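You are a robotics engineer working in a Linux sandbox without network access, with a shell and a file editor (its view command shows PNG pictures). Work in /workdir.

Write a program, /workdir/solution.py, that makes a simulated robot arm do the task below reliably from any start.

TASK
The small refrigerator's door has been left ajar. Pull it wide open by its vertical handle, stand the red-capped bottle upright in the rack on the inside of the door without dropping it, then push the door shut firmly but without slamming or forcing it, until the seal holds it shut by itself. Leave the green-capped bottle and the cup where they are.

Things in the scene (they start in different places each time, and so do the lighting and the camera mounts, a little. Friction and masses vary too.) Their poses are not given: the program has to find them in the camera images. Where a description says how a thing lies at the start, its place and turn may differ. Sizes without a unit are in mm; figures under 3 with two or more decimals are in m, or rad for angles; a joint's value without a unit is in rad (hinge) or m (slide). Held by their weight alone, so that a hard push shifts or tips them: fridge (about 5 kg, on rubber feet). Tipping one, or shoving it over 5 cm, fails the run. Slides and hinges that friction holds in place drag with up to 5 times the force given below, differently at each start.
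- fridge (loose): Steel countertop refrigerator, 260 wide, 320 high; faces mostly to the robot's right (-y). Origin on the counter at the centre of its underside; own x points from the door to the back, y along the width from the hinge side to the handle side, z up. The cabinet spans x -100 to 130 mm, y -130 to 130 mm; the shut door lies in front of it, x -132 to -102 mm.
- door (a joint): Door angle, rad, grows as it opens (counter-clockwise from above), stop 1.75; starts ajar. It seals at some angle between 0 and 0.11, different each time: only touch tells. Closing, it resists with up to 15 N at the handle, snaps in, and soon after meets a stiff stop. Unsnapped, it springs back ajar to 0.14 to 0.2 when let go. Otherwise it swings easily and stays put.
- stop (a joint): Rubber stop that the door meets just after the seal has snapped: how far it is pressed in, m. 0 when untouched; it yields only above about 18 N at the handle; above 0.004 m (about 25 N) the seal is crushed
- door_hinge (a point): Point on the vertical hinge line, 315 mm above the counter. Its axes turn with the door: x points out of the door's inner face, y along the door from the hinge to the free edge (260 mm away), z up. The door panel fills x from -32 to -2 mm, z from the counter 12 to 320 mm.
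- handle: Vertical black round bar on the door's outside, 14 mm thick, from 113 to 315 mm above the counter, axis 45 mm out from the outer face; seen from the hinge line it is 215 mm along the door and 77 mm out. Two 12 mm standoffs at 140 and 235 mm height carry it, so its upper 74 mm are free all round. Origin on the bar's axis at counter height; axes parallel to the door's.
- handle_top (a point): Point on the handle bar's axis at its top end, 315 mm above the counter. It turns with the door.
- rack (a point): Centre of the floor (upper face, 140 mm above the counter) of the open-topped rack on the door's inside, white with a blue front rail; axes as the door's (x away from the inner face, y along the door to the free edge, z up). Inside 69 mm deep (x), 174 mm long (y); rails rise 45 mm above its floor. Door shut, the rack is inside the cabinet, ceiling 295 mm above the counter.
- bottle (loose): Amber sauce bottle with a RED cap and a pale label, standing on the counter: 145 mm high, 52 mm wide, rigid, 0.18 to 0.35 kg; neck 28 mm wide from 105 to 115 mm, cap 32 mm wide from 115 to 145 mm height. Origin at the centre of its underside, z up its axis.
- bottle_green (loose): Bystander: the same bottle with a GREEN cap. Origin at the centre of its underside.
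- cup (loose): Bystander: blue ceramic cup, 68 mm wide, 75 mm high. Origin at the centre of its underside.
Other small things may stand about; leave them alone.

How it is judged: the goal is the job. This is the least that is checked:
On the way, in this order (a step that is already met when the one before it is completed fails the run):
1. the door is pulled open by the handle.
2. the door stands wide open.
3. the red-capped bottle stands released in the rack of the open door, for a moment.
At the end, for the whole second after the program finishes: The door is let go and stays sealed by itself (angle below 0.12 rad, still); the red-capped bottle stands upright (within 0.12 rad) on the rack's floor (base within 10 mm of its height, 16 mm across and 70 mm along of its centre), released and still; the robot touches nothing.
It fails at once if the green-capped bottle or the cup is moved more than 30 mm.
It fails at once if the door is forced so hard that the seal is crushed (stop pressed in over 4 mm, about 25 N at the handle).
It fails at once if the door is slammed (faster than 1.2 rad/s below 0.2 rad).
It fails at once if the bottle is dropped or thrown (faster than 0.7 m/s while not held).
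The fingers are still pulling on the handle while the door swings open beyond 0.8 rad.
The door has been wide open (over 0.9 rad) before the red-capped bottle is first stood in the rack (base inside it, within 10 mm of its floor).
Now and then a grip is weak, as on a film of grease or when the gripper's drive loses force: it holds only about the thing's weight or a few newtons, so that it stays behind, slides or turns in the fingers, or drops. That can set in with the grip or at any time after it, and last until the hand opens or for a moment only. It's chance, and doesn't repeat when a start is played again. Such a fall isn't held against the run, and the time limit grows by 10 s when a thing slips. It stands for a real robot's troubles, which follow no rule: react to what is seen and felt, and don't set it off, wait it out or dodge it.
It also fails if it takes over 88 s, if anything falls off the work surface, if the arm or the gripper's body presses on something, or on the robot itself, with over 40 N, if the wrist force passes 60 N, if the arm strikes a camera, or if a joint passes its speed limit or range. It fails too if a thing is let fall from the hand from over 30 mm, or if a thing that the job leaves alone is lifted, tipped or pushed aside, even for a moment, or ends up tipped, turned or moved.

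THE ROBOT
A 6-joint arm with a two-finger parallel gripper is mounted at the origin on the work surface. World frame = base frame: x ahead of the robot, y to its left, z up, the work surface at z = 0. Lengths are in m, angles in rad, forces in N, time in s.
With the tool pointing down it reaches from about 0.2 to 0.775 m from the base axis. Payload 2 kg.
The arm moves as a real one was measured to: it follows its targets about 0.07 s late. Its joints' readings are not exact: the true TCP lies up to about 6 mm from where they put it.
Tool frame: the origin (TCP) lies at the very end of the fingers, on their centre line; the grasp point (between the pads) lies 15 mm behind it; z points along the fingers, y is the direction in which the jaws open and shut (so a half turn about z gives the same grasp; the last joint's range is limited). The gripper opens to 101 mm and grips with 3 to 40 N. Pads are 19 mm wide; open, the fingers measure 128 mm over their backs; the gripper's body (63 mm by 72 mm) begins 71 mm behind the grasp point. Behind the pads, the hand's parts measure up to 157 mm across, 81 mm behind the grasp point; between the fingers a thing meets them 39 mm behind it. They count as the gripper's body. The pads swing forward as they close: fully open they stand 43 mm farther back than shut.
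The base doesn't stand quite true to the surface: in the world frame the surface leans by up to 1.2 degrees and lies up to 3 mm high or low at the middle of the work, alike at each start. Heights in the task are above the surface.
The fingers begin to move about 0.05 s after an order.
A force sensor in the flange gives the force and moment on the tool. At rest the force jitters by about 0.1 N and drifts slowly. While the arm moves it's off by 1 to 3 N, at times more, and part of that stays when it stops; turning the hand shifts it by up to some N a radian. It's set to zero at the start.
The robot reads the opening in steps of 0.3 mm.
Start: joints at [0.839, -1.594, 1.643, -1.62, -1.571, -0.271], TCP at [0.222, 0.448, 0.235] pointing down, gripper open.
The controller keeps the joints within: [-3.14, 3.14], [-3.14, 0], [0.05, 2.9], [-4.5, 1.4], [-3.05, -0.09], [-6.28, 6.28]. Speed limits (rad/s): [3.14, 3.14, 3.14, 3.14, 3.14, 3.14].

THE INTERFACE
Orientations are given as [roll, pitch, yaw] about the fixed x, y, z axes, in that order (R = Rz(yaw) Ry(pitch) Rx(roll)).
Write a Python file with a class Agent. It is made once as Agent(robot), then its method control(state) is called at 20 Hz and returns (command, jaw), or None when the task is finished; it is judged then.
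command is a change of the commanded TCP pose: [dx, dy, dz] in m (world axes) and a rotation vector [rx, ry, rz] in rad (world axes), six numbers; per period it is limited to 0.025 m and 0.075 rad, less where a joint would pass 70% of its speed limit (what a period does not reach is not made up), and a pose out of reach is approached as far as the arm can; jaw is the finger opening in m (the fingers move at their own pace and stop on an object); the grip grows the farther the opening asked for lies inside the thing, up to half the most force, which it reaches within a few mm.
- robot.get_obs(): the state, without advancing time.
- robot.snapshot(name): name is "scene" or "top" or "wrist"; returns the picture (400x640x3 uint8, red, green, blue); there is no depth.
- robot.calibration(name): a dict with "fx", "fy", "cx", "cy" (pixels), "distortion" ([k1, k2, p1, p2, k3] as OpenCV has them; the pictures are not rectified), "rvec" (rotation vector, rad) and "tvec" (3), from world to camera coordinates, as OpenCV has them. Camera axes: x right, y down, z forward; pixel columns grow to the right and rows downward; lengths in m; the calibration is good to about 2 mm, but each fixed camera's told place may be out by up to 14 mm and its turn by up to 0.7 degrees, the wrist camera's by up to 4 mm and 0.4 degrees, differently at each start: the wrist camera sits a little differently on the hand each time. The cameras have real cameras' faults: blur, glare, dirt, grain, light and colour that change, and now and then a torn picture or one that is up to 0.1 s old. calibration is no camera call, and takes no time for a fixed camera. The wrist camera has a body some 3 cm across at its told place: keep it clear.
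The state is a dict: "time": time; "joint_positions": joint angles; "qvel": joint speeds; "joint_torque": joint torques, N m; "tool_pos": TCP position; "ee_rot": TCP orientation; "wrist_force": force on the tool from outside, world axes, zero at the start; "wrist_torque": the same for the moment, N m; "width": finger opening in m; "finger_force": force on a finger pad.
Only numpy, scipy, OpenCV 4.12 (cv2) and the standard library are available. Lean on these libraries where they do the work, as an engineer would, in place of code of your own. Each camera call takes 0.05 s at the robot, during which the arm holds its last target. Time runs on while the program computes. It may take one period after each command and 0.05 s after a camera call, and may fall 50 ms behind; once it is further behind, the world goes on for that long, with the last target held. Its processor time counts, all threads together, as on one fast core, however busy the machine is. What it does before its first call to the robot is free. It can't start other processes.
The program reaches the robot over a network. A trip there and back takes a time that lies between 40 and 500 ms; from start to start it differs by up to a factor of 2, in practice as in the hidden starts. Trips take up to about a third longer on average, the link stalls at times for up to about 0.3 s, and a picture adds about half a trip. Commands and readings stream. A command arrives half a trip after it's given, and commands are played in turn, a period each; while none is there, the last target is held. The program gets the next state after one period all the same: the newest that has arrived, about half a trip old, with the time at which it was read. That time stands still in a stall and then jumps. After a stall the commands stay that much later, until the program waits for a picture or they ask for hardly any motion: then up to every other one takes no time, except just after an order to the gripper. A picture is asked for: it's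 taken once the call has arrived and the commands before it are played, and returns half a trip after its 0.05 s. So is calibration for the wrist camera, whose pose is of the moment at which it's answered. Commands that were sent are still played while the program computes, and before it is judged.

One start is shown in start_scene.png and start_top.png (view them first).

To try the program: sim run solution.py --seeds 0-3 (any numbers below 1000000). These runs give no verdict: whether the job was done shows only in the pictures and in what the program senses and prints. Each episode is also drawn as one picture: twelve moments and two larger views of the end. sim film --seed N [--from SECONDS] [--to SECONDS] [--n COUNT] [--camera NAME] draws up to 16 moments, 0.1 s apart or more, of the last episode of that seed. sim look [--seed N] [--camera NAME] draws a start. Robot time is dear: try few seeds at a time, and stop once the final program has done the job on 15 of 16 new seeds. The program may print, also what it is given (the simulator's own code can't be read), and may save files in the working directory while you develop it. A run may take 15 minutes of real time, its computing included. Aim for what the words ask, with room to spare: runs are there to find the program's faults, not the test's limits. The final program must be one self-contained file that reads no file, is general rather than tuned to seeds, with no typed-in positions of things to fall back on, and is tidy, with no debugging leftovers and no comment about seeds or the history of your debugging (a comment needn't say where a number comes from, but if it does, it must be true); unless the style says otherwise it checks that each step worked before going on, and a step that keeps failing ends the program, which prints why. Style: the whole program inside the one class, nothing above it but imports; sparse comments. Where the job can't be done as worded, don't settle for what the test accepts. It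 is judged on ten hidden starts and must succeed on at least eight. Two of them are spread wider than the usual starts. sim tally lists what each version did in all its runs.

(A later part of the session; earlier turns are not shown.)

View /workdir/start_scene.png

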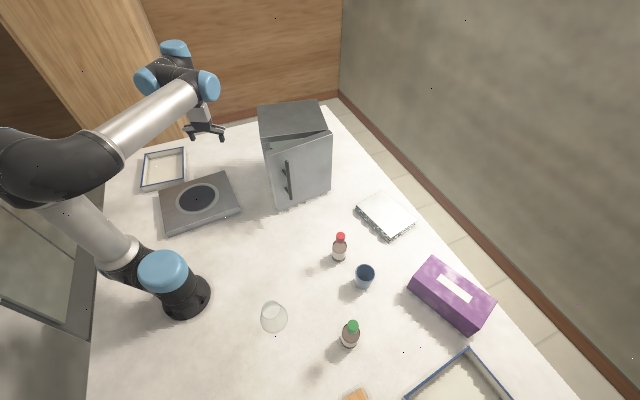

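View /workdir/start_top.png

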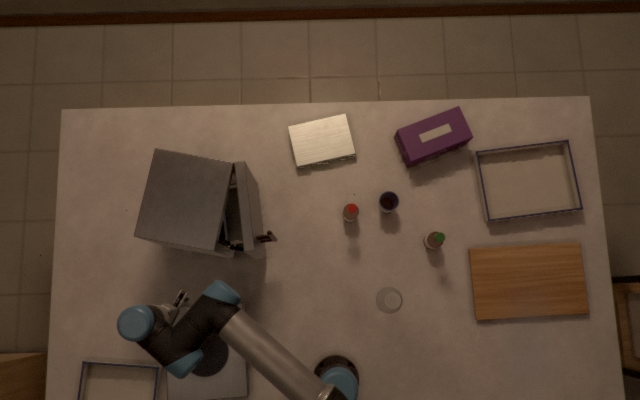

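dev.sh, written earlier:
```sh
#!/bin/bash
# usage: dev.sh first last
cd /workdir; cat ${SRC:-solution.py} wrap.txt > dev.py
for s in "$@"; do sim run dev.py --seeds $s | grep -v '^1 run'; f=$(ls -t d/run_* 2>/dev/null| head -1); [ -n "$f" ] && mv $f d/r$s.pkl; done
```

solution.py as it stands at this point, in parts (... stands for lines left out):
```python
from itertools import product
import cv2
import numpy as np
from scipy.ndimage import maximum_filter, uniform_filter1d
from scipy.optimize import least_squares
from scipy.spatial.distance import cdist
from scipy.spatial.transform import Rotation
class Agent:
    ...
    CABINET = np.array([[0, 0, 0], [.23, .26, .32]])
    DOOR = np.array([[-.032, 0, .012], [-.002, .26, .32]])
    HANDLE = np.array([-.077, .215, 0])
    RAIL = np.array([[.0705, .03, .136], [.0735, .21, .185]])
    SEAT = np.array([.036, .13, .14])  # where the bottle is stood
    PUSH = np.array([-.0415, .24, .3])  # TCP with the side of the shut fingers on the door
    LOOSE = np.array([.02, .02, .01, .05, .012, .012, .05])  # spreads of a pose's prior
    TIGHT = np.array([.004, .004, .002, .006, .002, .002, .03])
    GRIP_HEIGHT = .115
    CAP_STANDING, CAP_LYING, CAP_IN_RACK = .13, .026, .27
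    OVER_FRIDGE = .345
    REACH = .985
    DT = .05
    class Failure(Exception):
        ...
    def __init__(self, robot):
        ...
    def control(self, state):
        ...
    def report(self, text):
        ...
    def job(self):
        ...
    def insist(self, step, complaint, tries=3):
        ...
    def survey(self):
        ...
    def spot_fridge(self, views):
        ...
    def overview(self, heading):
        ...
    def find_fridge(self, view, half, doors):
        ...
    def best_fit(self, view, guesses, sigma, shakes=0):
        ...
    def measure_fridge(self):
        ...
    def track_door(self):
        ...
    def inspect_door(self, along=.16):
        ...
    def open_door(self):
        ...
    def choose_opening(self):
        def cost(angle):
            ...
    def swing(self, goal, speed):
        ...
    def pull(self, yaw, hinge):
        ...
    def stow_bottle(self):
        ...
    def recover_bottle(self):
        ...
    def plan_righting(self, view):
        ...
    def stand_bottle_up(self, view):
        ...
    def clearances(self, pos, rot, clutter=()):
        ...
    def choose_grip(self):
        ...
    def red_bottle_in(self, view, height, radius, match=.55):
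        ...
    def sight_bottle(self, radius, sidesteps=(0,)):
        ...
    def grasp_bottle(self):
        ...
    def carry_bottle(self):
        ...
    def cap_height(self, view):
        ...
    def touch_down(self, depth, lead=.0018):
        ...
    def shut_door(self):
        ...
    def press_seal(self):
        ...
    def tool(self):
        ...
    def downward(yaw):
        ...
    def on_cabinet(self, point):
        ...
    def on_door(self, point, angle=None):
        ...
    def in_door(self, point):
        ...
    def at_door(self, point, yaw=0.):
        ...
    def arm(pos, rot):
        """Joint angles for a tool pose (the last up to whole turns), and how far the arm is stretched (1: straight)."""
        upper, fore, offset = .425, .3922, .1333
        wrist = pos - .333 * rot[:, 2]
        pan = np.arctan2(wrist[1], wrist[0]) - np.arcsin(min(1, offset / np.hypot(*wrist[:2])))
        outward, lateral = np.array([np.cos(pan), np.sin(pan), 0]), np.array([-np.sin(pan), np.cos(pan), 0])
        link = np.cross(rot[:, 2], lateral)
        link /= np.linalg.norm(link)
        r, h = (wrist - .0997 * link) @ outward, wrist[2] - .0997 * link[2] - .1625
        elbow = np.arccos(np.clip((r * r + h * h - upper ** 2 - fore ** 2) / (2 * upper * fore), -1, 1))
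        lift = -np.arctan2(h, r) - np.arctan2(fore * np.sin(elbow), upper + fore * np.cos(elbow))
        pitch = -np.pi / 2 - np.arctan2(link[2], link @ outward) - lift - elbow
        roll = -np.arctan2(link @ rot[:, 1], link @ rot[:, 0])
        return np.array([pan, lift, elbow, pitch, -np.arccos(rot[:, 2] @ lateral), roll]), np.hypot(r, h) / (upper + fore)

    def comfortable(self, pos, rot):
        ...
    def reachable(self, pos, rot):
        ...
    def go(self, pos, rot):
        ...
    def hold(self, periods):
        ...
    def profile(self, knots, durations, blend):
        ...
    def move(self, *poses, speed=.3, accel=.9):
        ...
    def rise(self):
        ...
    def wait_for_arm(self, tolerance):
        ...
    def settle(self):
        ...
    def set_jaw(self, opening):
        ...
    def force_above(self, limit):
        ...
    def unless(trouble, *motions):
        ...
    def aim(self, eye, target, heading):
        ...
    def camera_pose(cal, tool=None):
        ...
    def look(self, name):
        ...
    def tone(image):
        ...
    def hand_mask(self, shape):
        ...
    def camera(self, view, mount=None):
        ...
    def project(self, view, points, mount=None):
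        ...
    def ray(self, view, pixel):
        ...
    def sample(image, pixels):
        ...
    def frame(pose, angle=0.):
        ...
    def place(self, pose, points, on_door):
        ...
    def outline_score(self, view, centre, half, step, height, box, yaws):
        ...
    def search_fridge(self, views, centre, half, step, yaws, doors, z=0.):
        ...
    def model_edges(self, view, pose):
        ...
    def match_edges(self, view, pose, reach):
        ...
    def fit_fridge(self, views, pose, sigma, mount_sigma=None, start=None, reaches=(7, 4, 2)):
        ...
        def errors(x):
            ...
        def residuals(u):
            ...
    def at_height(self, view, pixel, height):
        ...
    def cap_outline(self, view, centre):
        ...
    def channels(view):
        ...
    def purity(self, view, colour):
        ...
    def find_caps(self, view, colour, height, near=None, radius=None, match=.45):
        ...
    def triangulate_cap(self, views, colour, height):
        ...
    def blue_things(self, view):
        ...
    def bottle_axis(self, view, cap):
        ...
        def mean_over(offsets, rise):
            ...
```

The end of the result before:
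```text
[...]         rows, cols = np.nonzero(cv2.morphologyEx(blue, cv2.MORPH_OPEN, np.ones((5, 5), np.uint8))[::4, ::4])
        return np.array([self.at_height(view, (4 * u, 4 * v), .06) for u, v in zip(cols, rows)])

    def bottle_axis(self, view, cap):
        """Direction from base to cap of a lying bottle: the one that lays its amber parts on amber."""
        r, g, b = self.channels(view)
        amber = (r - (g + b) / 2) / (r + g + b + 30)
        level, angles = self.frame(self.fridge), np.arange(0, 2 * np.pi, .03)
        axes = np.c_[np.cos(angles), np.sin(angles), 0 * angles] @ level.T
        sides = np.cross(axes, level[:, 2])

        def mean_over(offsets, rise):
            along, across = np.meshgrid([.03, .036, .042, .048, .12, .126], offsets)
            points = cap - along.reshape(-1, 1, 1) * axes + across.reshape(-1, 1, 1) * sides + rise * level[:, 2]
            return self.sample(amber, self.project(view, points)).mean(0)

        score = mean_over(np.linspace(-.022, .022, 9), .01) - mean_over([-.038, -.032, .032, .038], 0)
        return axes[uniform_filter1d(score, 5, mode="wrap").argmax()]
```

```bash
cd /workdir && python3 - <<'E'
s=open('solution.py').read()
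a="        return np.array([pan, lift, elbow, pitch, -np.arccos(rot[:, 2] @ lateral), roll]), np.hypot(r, h) / (upper + fore)\n"
b="        joints = np.array([pan, lift, elbow, pitch, -np.arccos(rot[:, 2] @ lateral), roll])\n        return joints, np.hypot(r, h) / (upper + fore)\n"
assert a in s
open('solution.py','w').write(s.replace(a,b))
E
awk 'length>120' solution.py; sim run solution.py --seeds 4000-4007
```

```text
seed 4000: ran (45.93 s, 1.23 s of it while the program computed)
  peaks (forces smoothed over 0.04 s; joint_speed as a share of its limit): {'wrist_N': 9.29, 'joint_speed': 0.49}
  printed:
      5.4 s  hinge at [0.574 0.308], door at 0.35 rad, support 0.99
     16.3 s  door at 1.41 rad
     30.8 s  bottle in the rack, cap -1 mm across from the middle
     44.5 s  snap felt, door at 0.056 rad, support 0.96
     44.5 s  done
seed 4001: ran (46.27 s, 1.49 s of it while the program computed)
  peaks (forces smoothed over 0.04 s; joint_speed as a share of its limit): {'wrist_N': 10.99, 'joint_speed': 0.46}
  printed:
      4.9 s  hinge at [0.585 0.356], door at 0.34 rad, support 0.89
     15.4 s  door at 1.41 rad
     29.7 s  bottle in the rack, cap +0 mm across from the middle
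     44.6 s  snap felt, door at 0.009 rad, support 0.89
     44.6 s  done
seed 4002: ran (55.51 s, 1.82 s of it while the program computed)
  peaks (forces smoothed over 0.04 s; joint_speed as a share of its limit): {'wrist_N': 11.83, 'joint_speed': 0.49}
  printed:
      5.3 s  hinge at [0.625 0.225], door at 0.23 rad, support 0.99
     15.7 s  door at 1.41 rad
     20.9 s  the bottle slipped out
     40.3 s  bottle in the rack, cap +2 mm across from the middle
     54.0 s  snap felt, door at 0.037 rad, support 0.94
     54.0 s  done
seed 4003: ran (47.77 s, 1.43 s of it while the program computed)
  peaks (forces smoothed over 0.04 s; joint_speed as a share of its limit): {'wrist_N': 11.61, 'joint_speed': 0.5}
  printed:
      5.5 s  hinge at [0.616 0.185], door at 0.27 rad, support 0.97
     16.2 s  door at 1.41 rad
     31.6 s  bottle in the rack, cap -1 mm across from the middle
     46.4 s  snap felt, door at 0.014 rad, support 0.98
     46.4 s  done
seed 4004: ran (47.22 s, 1.66 s of it while the program computed)
  peaks (forces smoothed over 0.04 s; joint_speed as a share of its limit): {'wrist_N': 11.45, 'joint_speed': 0.48}
  printed:
      5.7 s  hinge at [0.674 0.266], door at 0.25 rad, support 1.00
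     16.6 s  door at 1.40 rad
     32.6 s  bottle in the rack, cap -3 mm across from the middle
     45.8 s  snap felt, door at 0.084 rad, support 1.00
     45.8 s  done
seed 4005: ran (18.42 s, 1.52 s of it while the program computed)
  peaks (forces smoothed over 0.04 s; joint_speed as a share of its limit): {'wrist_N': 10.3, 'joint_speed': 0.5}
  printed:
      5.9 s  hinge at [0.645 0.169], door at 0.35 rad, support 0.96
     16.9 s  door at 1.62 rad
     16.9 s  gave up: the bottle stands where the hand cannot get at it
seed 4006: ran (45.43 s, 1.71 s of it while the program computed)
  peaks (forces smoothed over 0.04 s; joint_speed as a share of its limit): {'wrist_N': 9.9, 'joint_speed': 0.48}
  printed:
      5.5 s  hinge at [0.64  0.309], door at 0.32 rad, support 0.97
     15.7 s  door at 1.40 rad
     31.6 s  bottle in the rack, cap +1 mm across from the middle
     44.0 s  snap felt, door at 0.107 rad, support 0.96
     44.0 s  done
seed 4007: ran (45.72 s, 1.6 s of it while the program computed)
  peaks (forces smoothed over 0.04 s; joint_speed as a share of its limit): {'wrist_N': 11.23, 'joint_speed': 0.47}
  printed:
      5.0 s  hinge at [0.588 0.387], door at 0.24 rad, support 0.86
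     15.8 s  door at 1.41 rad
     31.5 s  bottle in the rack, cap -1 mm across from the middle
     44.2 s  snap felt, door at 0.081 rad, support 0.98
     44.2 s  done
seed 4000 drawn, picture: /workdir/pics/film_62_4000.png
seed 4001 drawn, picture: /workdir/pics/film_62_4001.png
seed 4002 drawn, picture: /workdir/pics/film_62_4002.png
seed 4003 drawn, picture: /workdir/pics/film_62_4003.png
seed 4004 drawn, picture: /workdir/pics/film_62_4004.png
seed 4005 drawn, picture: /workdir/pics/film_62_4005.png
seed 4006 drawn, picture: /workdir/pics/film_62_4006.png
seed 4007 drawn, picture: /workdir/pics/film_62_4007.png
8 run
```

View /workdir/pics/film_62_4005.png

```bash
cd /workdir && cat dev.sh; cat an.py; ls; sim look --seed 4005 --camera top
```

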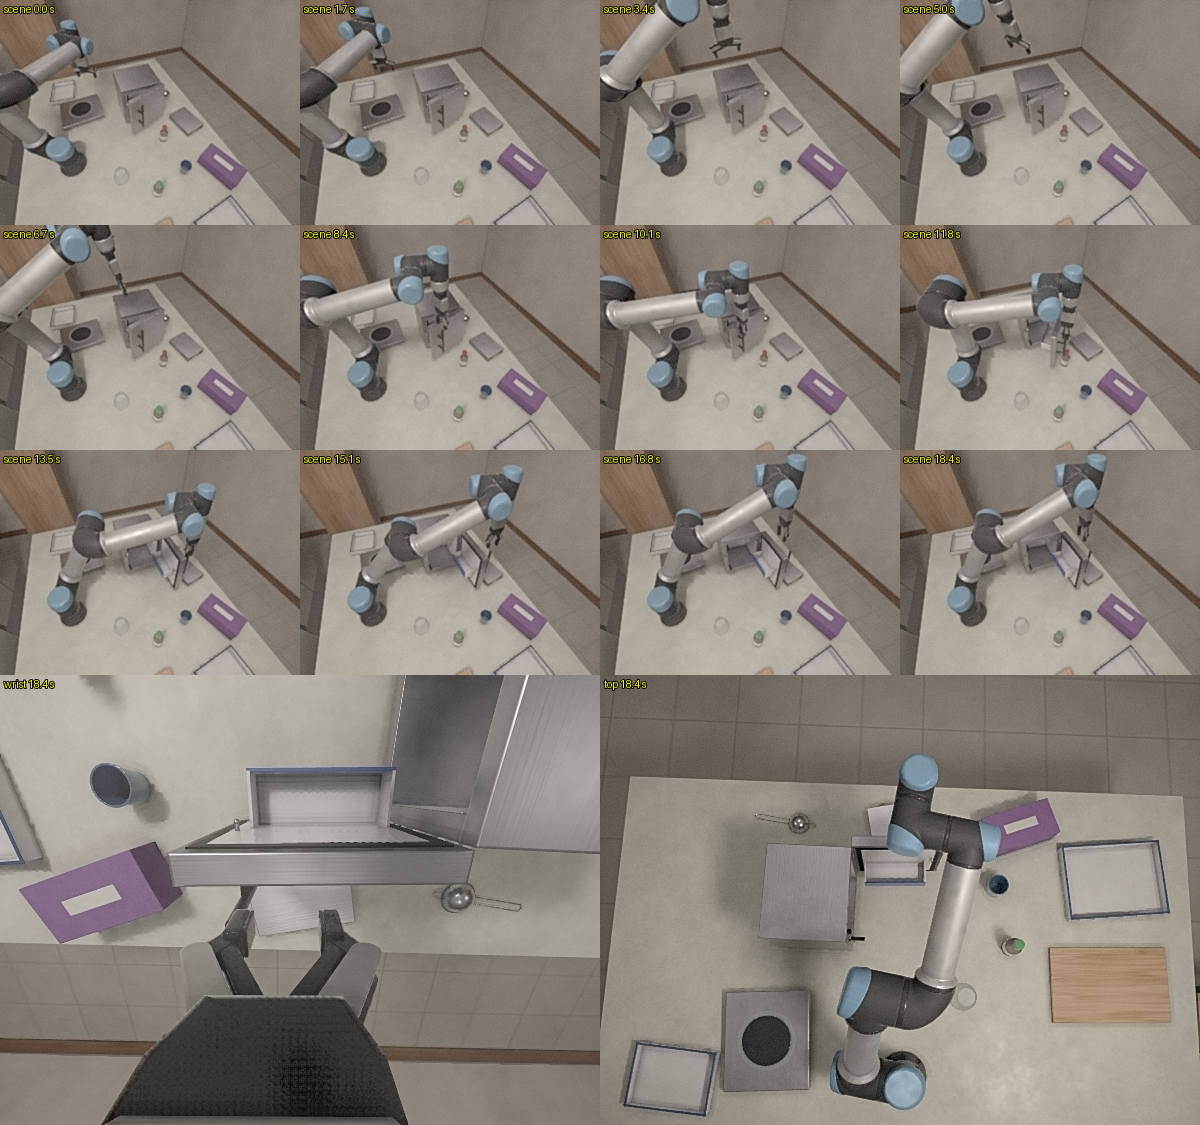

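```text
#!/bin/bash
# usage: dev.sh first last
cd /workdir; cat ${SRC:-solution.py} wrap.txt > dev.py
for s in "$@"; do sim run dev.py --seeds $s | grep -v '^1 run'; f=$(ls -t d/run_* 2>/dev/null| head -1); [ -n "$f" ] && mv $f d/r$s.pkl; done
import pickle,sys,numpy as np,cv2
from solution import *
np.set_printoptions(precision=3,suppress=True,linewidth=200)
def load(s): return pickle.load(open(f'd/r{s}.pkl','rb'))
def shots(s,out='m.png',sel=None,cols=3):
    log,sh=load(s);A=Agent(None);o=[]
    for k,(n,t,v,P,m) in enumerate(sh):
        if n!='wrist': continue
        nx=[l for l in log if l[0]["time"]>t];P=nx[0][4] if nx else log[-1][4];m=sh[min(k+1,len(sh)-1)][4]
        A.mount=m;im=v['image'][:,:,::-1].copy()
        for a in A.model_edges(v,P)[2]: cv2.circle(im,tuple(np.round(a.mean(0)*16).astype(int)),12,(0,255,0),-1,cv2.LINE_AA,4)
        cv2.putText(im,'%d: %.1f'%(len(o),t),(5,390),0,.6,(0,255,255),2);o.append(im)
    if sel: o=[o[k] for k in sel]
    while len(o)%cols:o.append(o[0]*0)
    cv2.imwrite(out,np.vstack([np.hstack(o[k:k+cols]) for k in range(0,len(o),cols)]))
def trace(s,t0,t1,step=1):
    log,sh=load(s)
    for st,p,R,j,P,nm in log[::step]:
        if t0<=st['time']<=t1:
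            F=Agent.frame(P,P[6]);F0=Agent.frame(P)
            print('%.2f'%st['time'],'th %.3f'%P[6],'z %.4f'%st['tool_pos'][2],'err',np.round((st['tool_pos']-p)@F*1000,1),'F',np.round(st['wrist_force']@F,1),'w %.1f ff %.1f'%(st['width']*1000,st['finger_force']),nm)
def phases(s):
    log,sh=load(s);last=None
    for st,p,R,j,P,nm in log:
        if nm!=last: print('%.1f %s'%(st['time'],nm),end='; ')
        last=nm
    print()
if __name__=='__main__': eval(sys.argv[1])
an.py
d
dev.py
dev.sh
ed.py
inj.sh
inj.txt
lag.txt
m.png
m0.png
m1.png
m2.png
old.py
pics
probe.py
solution.py
start_scene.png
start_top.png
t.py
t2.py
tb.py
tv.py
vis.py
wrap.txt
picture: /workdir/pics/look_44.png
```

View /workdir/pics/look_44.png

```bash
cd /workdir && cat wrap.txt; sim film --seed 4005 --from 11 --to 16.5 --n 12 --camera top;  sim film --seed 4005 --from 11 --to 16.5 --n 12 --camera wrist
```

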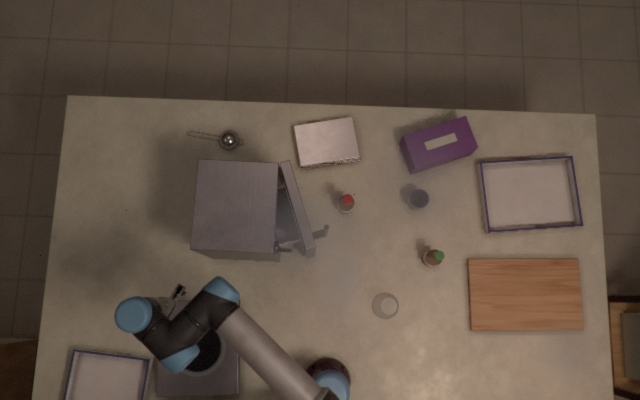

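```text


import pickle
np.set_printoptions(precision=4, suppress=True, linewidth=200)
Base = Agent
class Agent(Base):
    def __init__(s, robot):
        super().__init__(robot); s.log = []; s.shots = []
    def look(s, name):
        v = super().look(name)
        s.shots.append((name, s.state['time'], {k: x for k, x in v.items() if k != 'tone'}, getattr(s, 'fridge', np.zeros(7)).copy(), s.mount.copy()))
        return v
    def control(s, st):
        try:
            r = super().control(st)
        except Exception:
            import traceback; traceback.print_exc(); r = None
        g = s.steps; names = []
        while g is not None and g.gi_frame is not None:
            names.append(g.gi_code.co_name); g = g.gi_yieldfrom
        s.log.append((st, s.pos.copy(), s.rot.copy(), s.jaw, s.fridge.copy(), '/'.join(names[1:])))
        if r is None or (getattr(s,'lost',0) and len(s.log) % 40 == 0):
            pickle.dump((s.log, s.shots), open('d/run_%d.pkl' % (abs(hash(tuple(s.cal['top']['tvec']))) % 100000), 'wb'))
        return r
picture: /workdir/pics/part_4_4005.png
picture: /workdir/pics/part_5_4005.png
```

View /workdir/pics/part_4_4005.png

View /workdir/pics/part_5_4005.png

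```bash
cd /workdir && ls d; cat probe.py | head -40; sim --help 2>&1 | head -30
```

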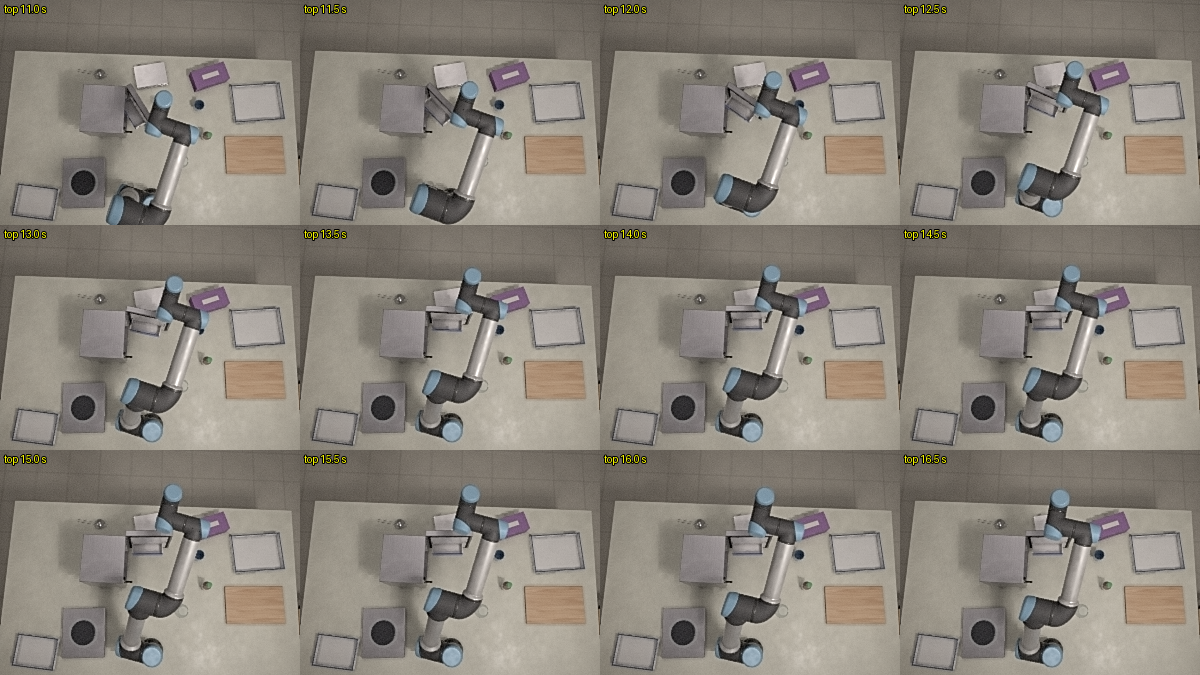

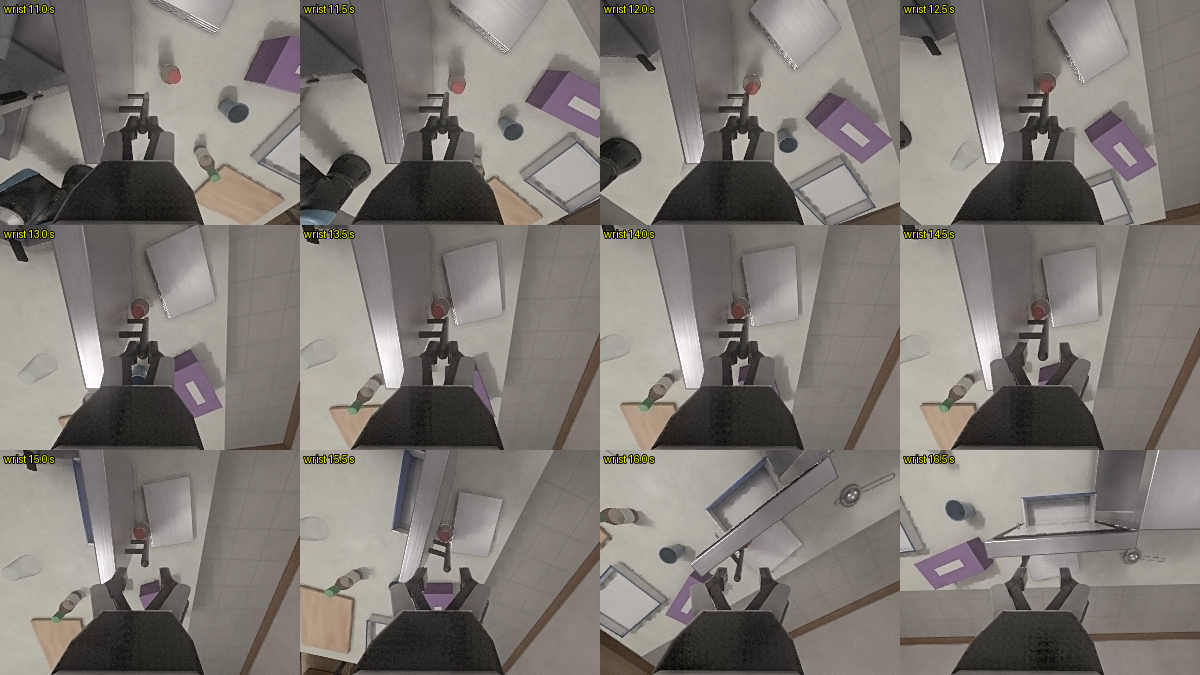

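```text
a0.pkl
a1.pkl
a2.pkl
a3.pkl
a4.pkl
a5.pkl
a6.pkl
a7.pkl
i10.pkl
i11.pkl
i12.pkl
i13.pkl
i14.pkl
i15.pkl
i16.pkl
i17.pkl
i9.pkl
r0.pkl
r1.pkl
r10.pkl
r11.pkl
r117.pkl
r119.pkl
r123.pkl
r15.pkl
r2.pkl
r2004.pkl
r3.pkl
r3006.pkl
r4.pkl
r5.pkl
r6.pkl
r7.pkl
r8.pkl
r9.pkl
import numpy as np, cv2, pickle, time, os
from scipy.spatial.transform import Rotation as R
class Agent:
    def __init__(s, robot):
        s.r=robot; s.g=s.run(); s.jaw=0.101
    def control(s, st):
        s.st=st
        return next(s.g,None)
    def go(s,p,yaw,T):
        p=np.array(p);Rt=R.from_euler('xyz',[np.pi,0,yaw]);dr=(Rt*s.R.inv()).as_rotvec();dp=p-s.p
        n=int(T*20);u=np.linspace(0,1,n+1);u=np.diff(u*u*(3-2*u))
        for k in u: yield np.r_[dp*k,dr*k],s.jaw
        s.p=p;s.R=Rt
        for k in range(5): yield np.zeros(6),s.jaw
    def shot(s,n):
        t=s.r.get_obs()['time'];im=s.r.snapshot(n);t1=s.r.get_obs()['time'];c=s.r.calibration(n);st=s.r.get_obs()
        s.D.append((n,im,c,st))
        if n=='wrist':
            Rm=R.from_rotvec(c['rvec']).as_matrix();Rt=R.from_euler('xyz',st['ee_rot']).as_matrix()
            print(round(t1-t,2),round(st['time']-t1,2),np.round(Rt.T@(-Rm.T@c['tvec']-st['tool_pos']),4),np.round(R.from_matrix(Rt.T@Rm.T).as_rotvec(),4),np.round(st['tool_pos']-s.p,4))
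    def run(s):
        s.D=[];s.p=s.st['tool_pos'].copy();s.R=R.from_euler('xyz',s.st['ee_rot'])
        for n in ['scene','top']: s.shot(n)
        yield from s.go([.23,.42,.42],1.1,1.)
        yield from s.go([.47,.25,.43],0.,1.6)
        s.shot('wrist')
        s.jaw=0.04
        yield from s.go([.42,.19,.37],0.,.8)
        s.shot('wrist')
        yield from s.go([.47,-.2,.3],-1.57,2.)
        s.shot('wrist')
        pickle.dump(s.D,open('d/p_%d.pkl'%(abs(hash(tuple(s.D[0][2]['tvec'])))%100000),'wb'))
usage: sim [-h] {run,look,film,tally} ...

positional arguments:
  {run,look,film,tally}

options:
  -h, --help            show this help message and exit
```

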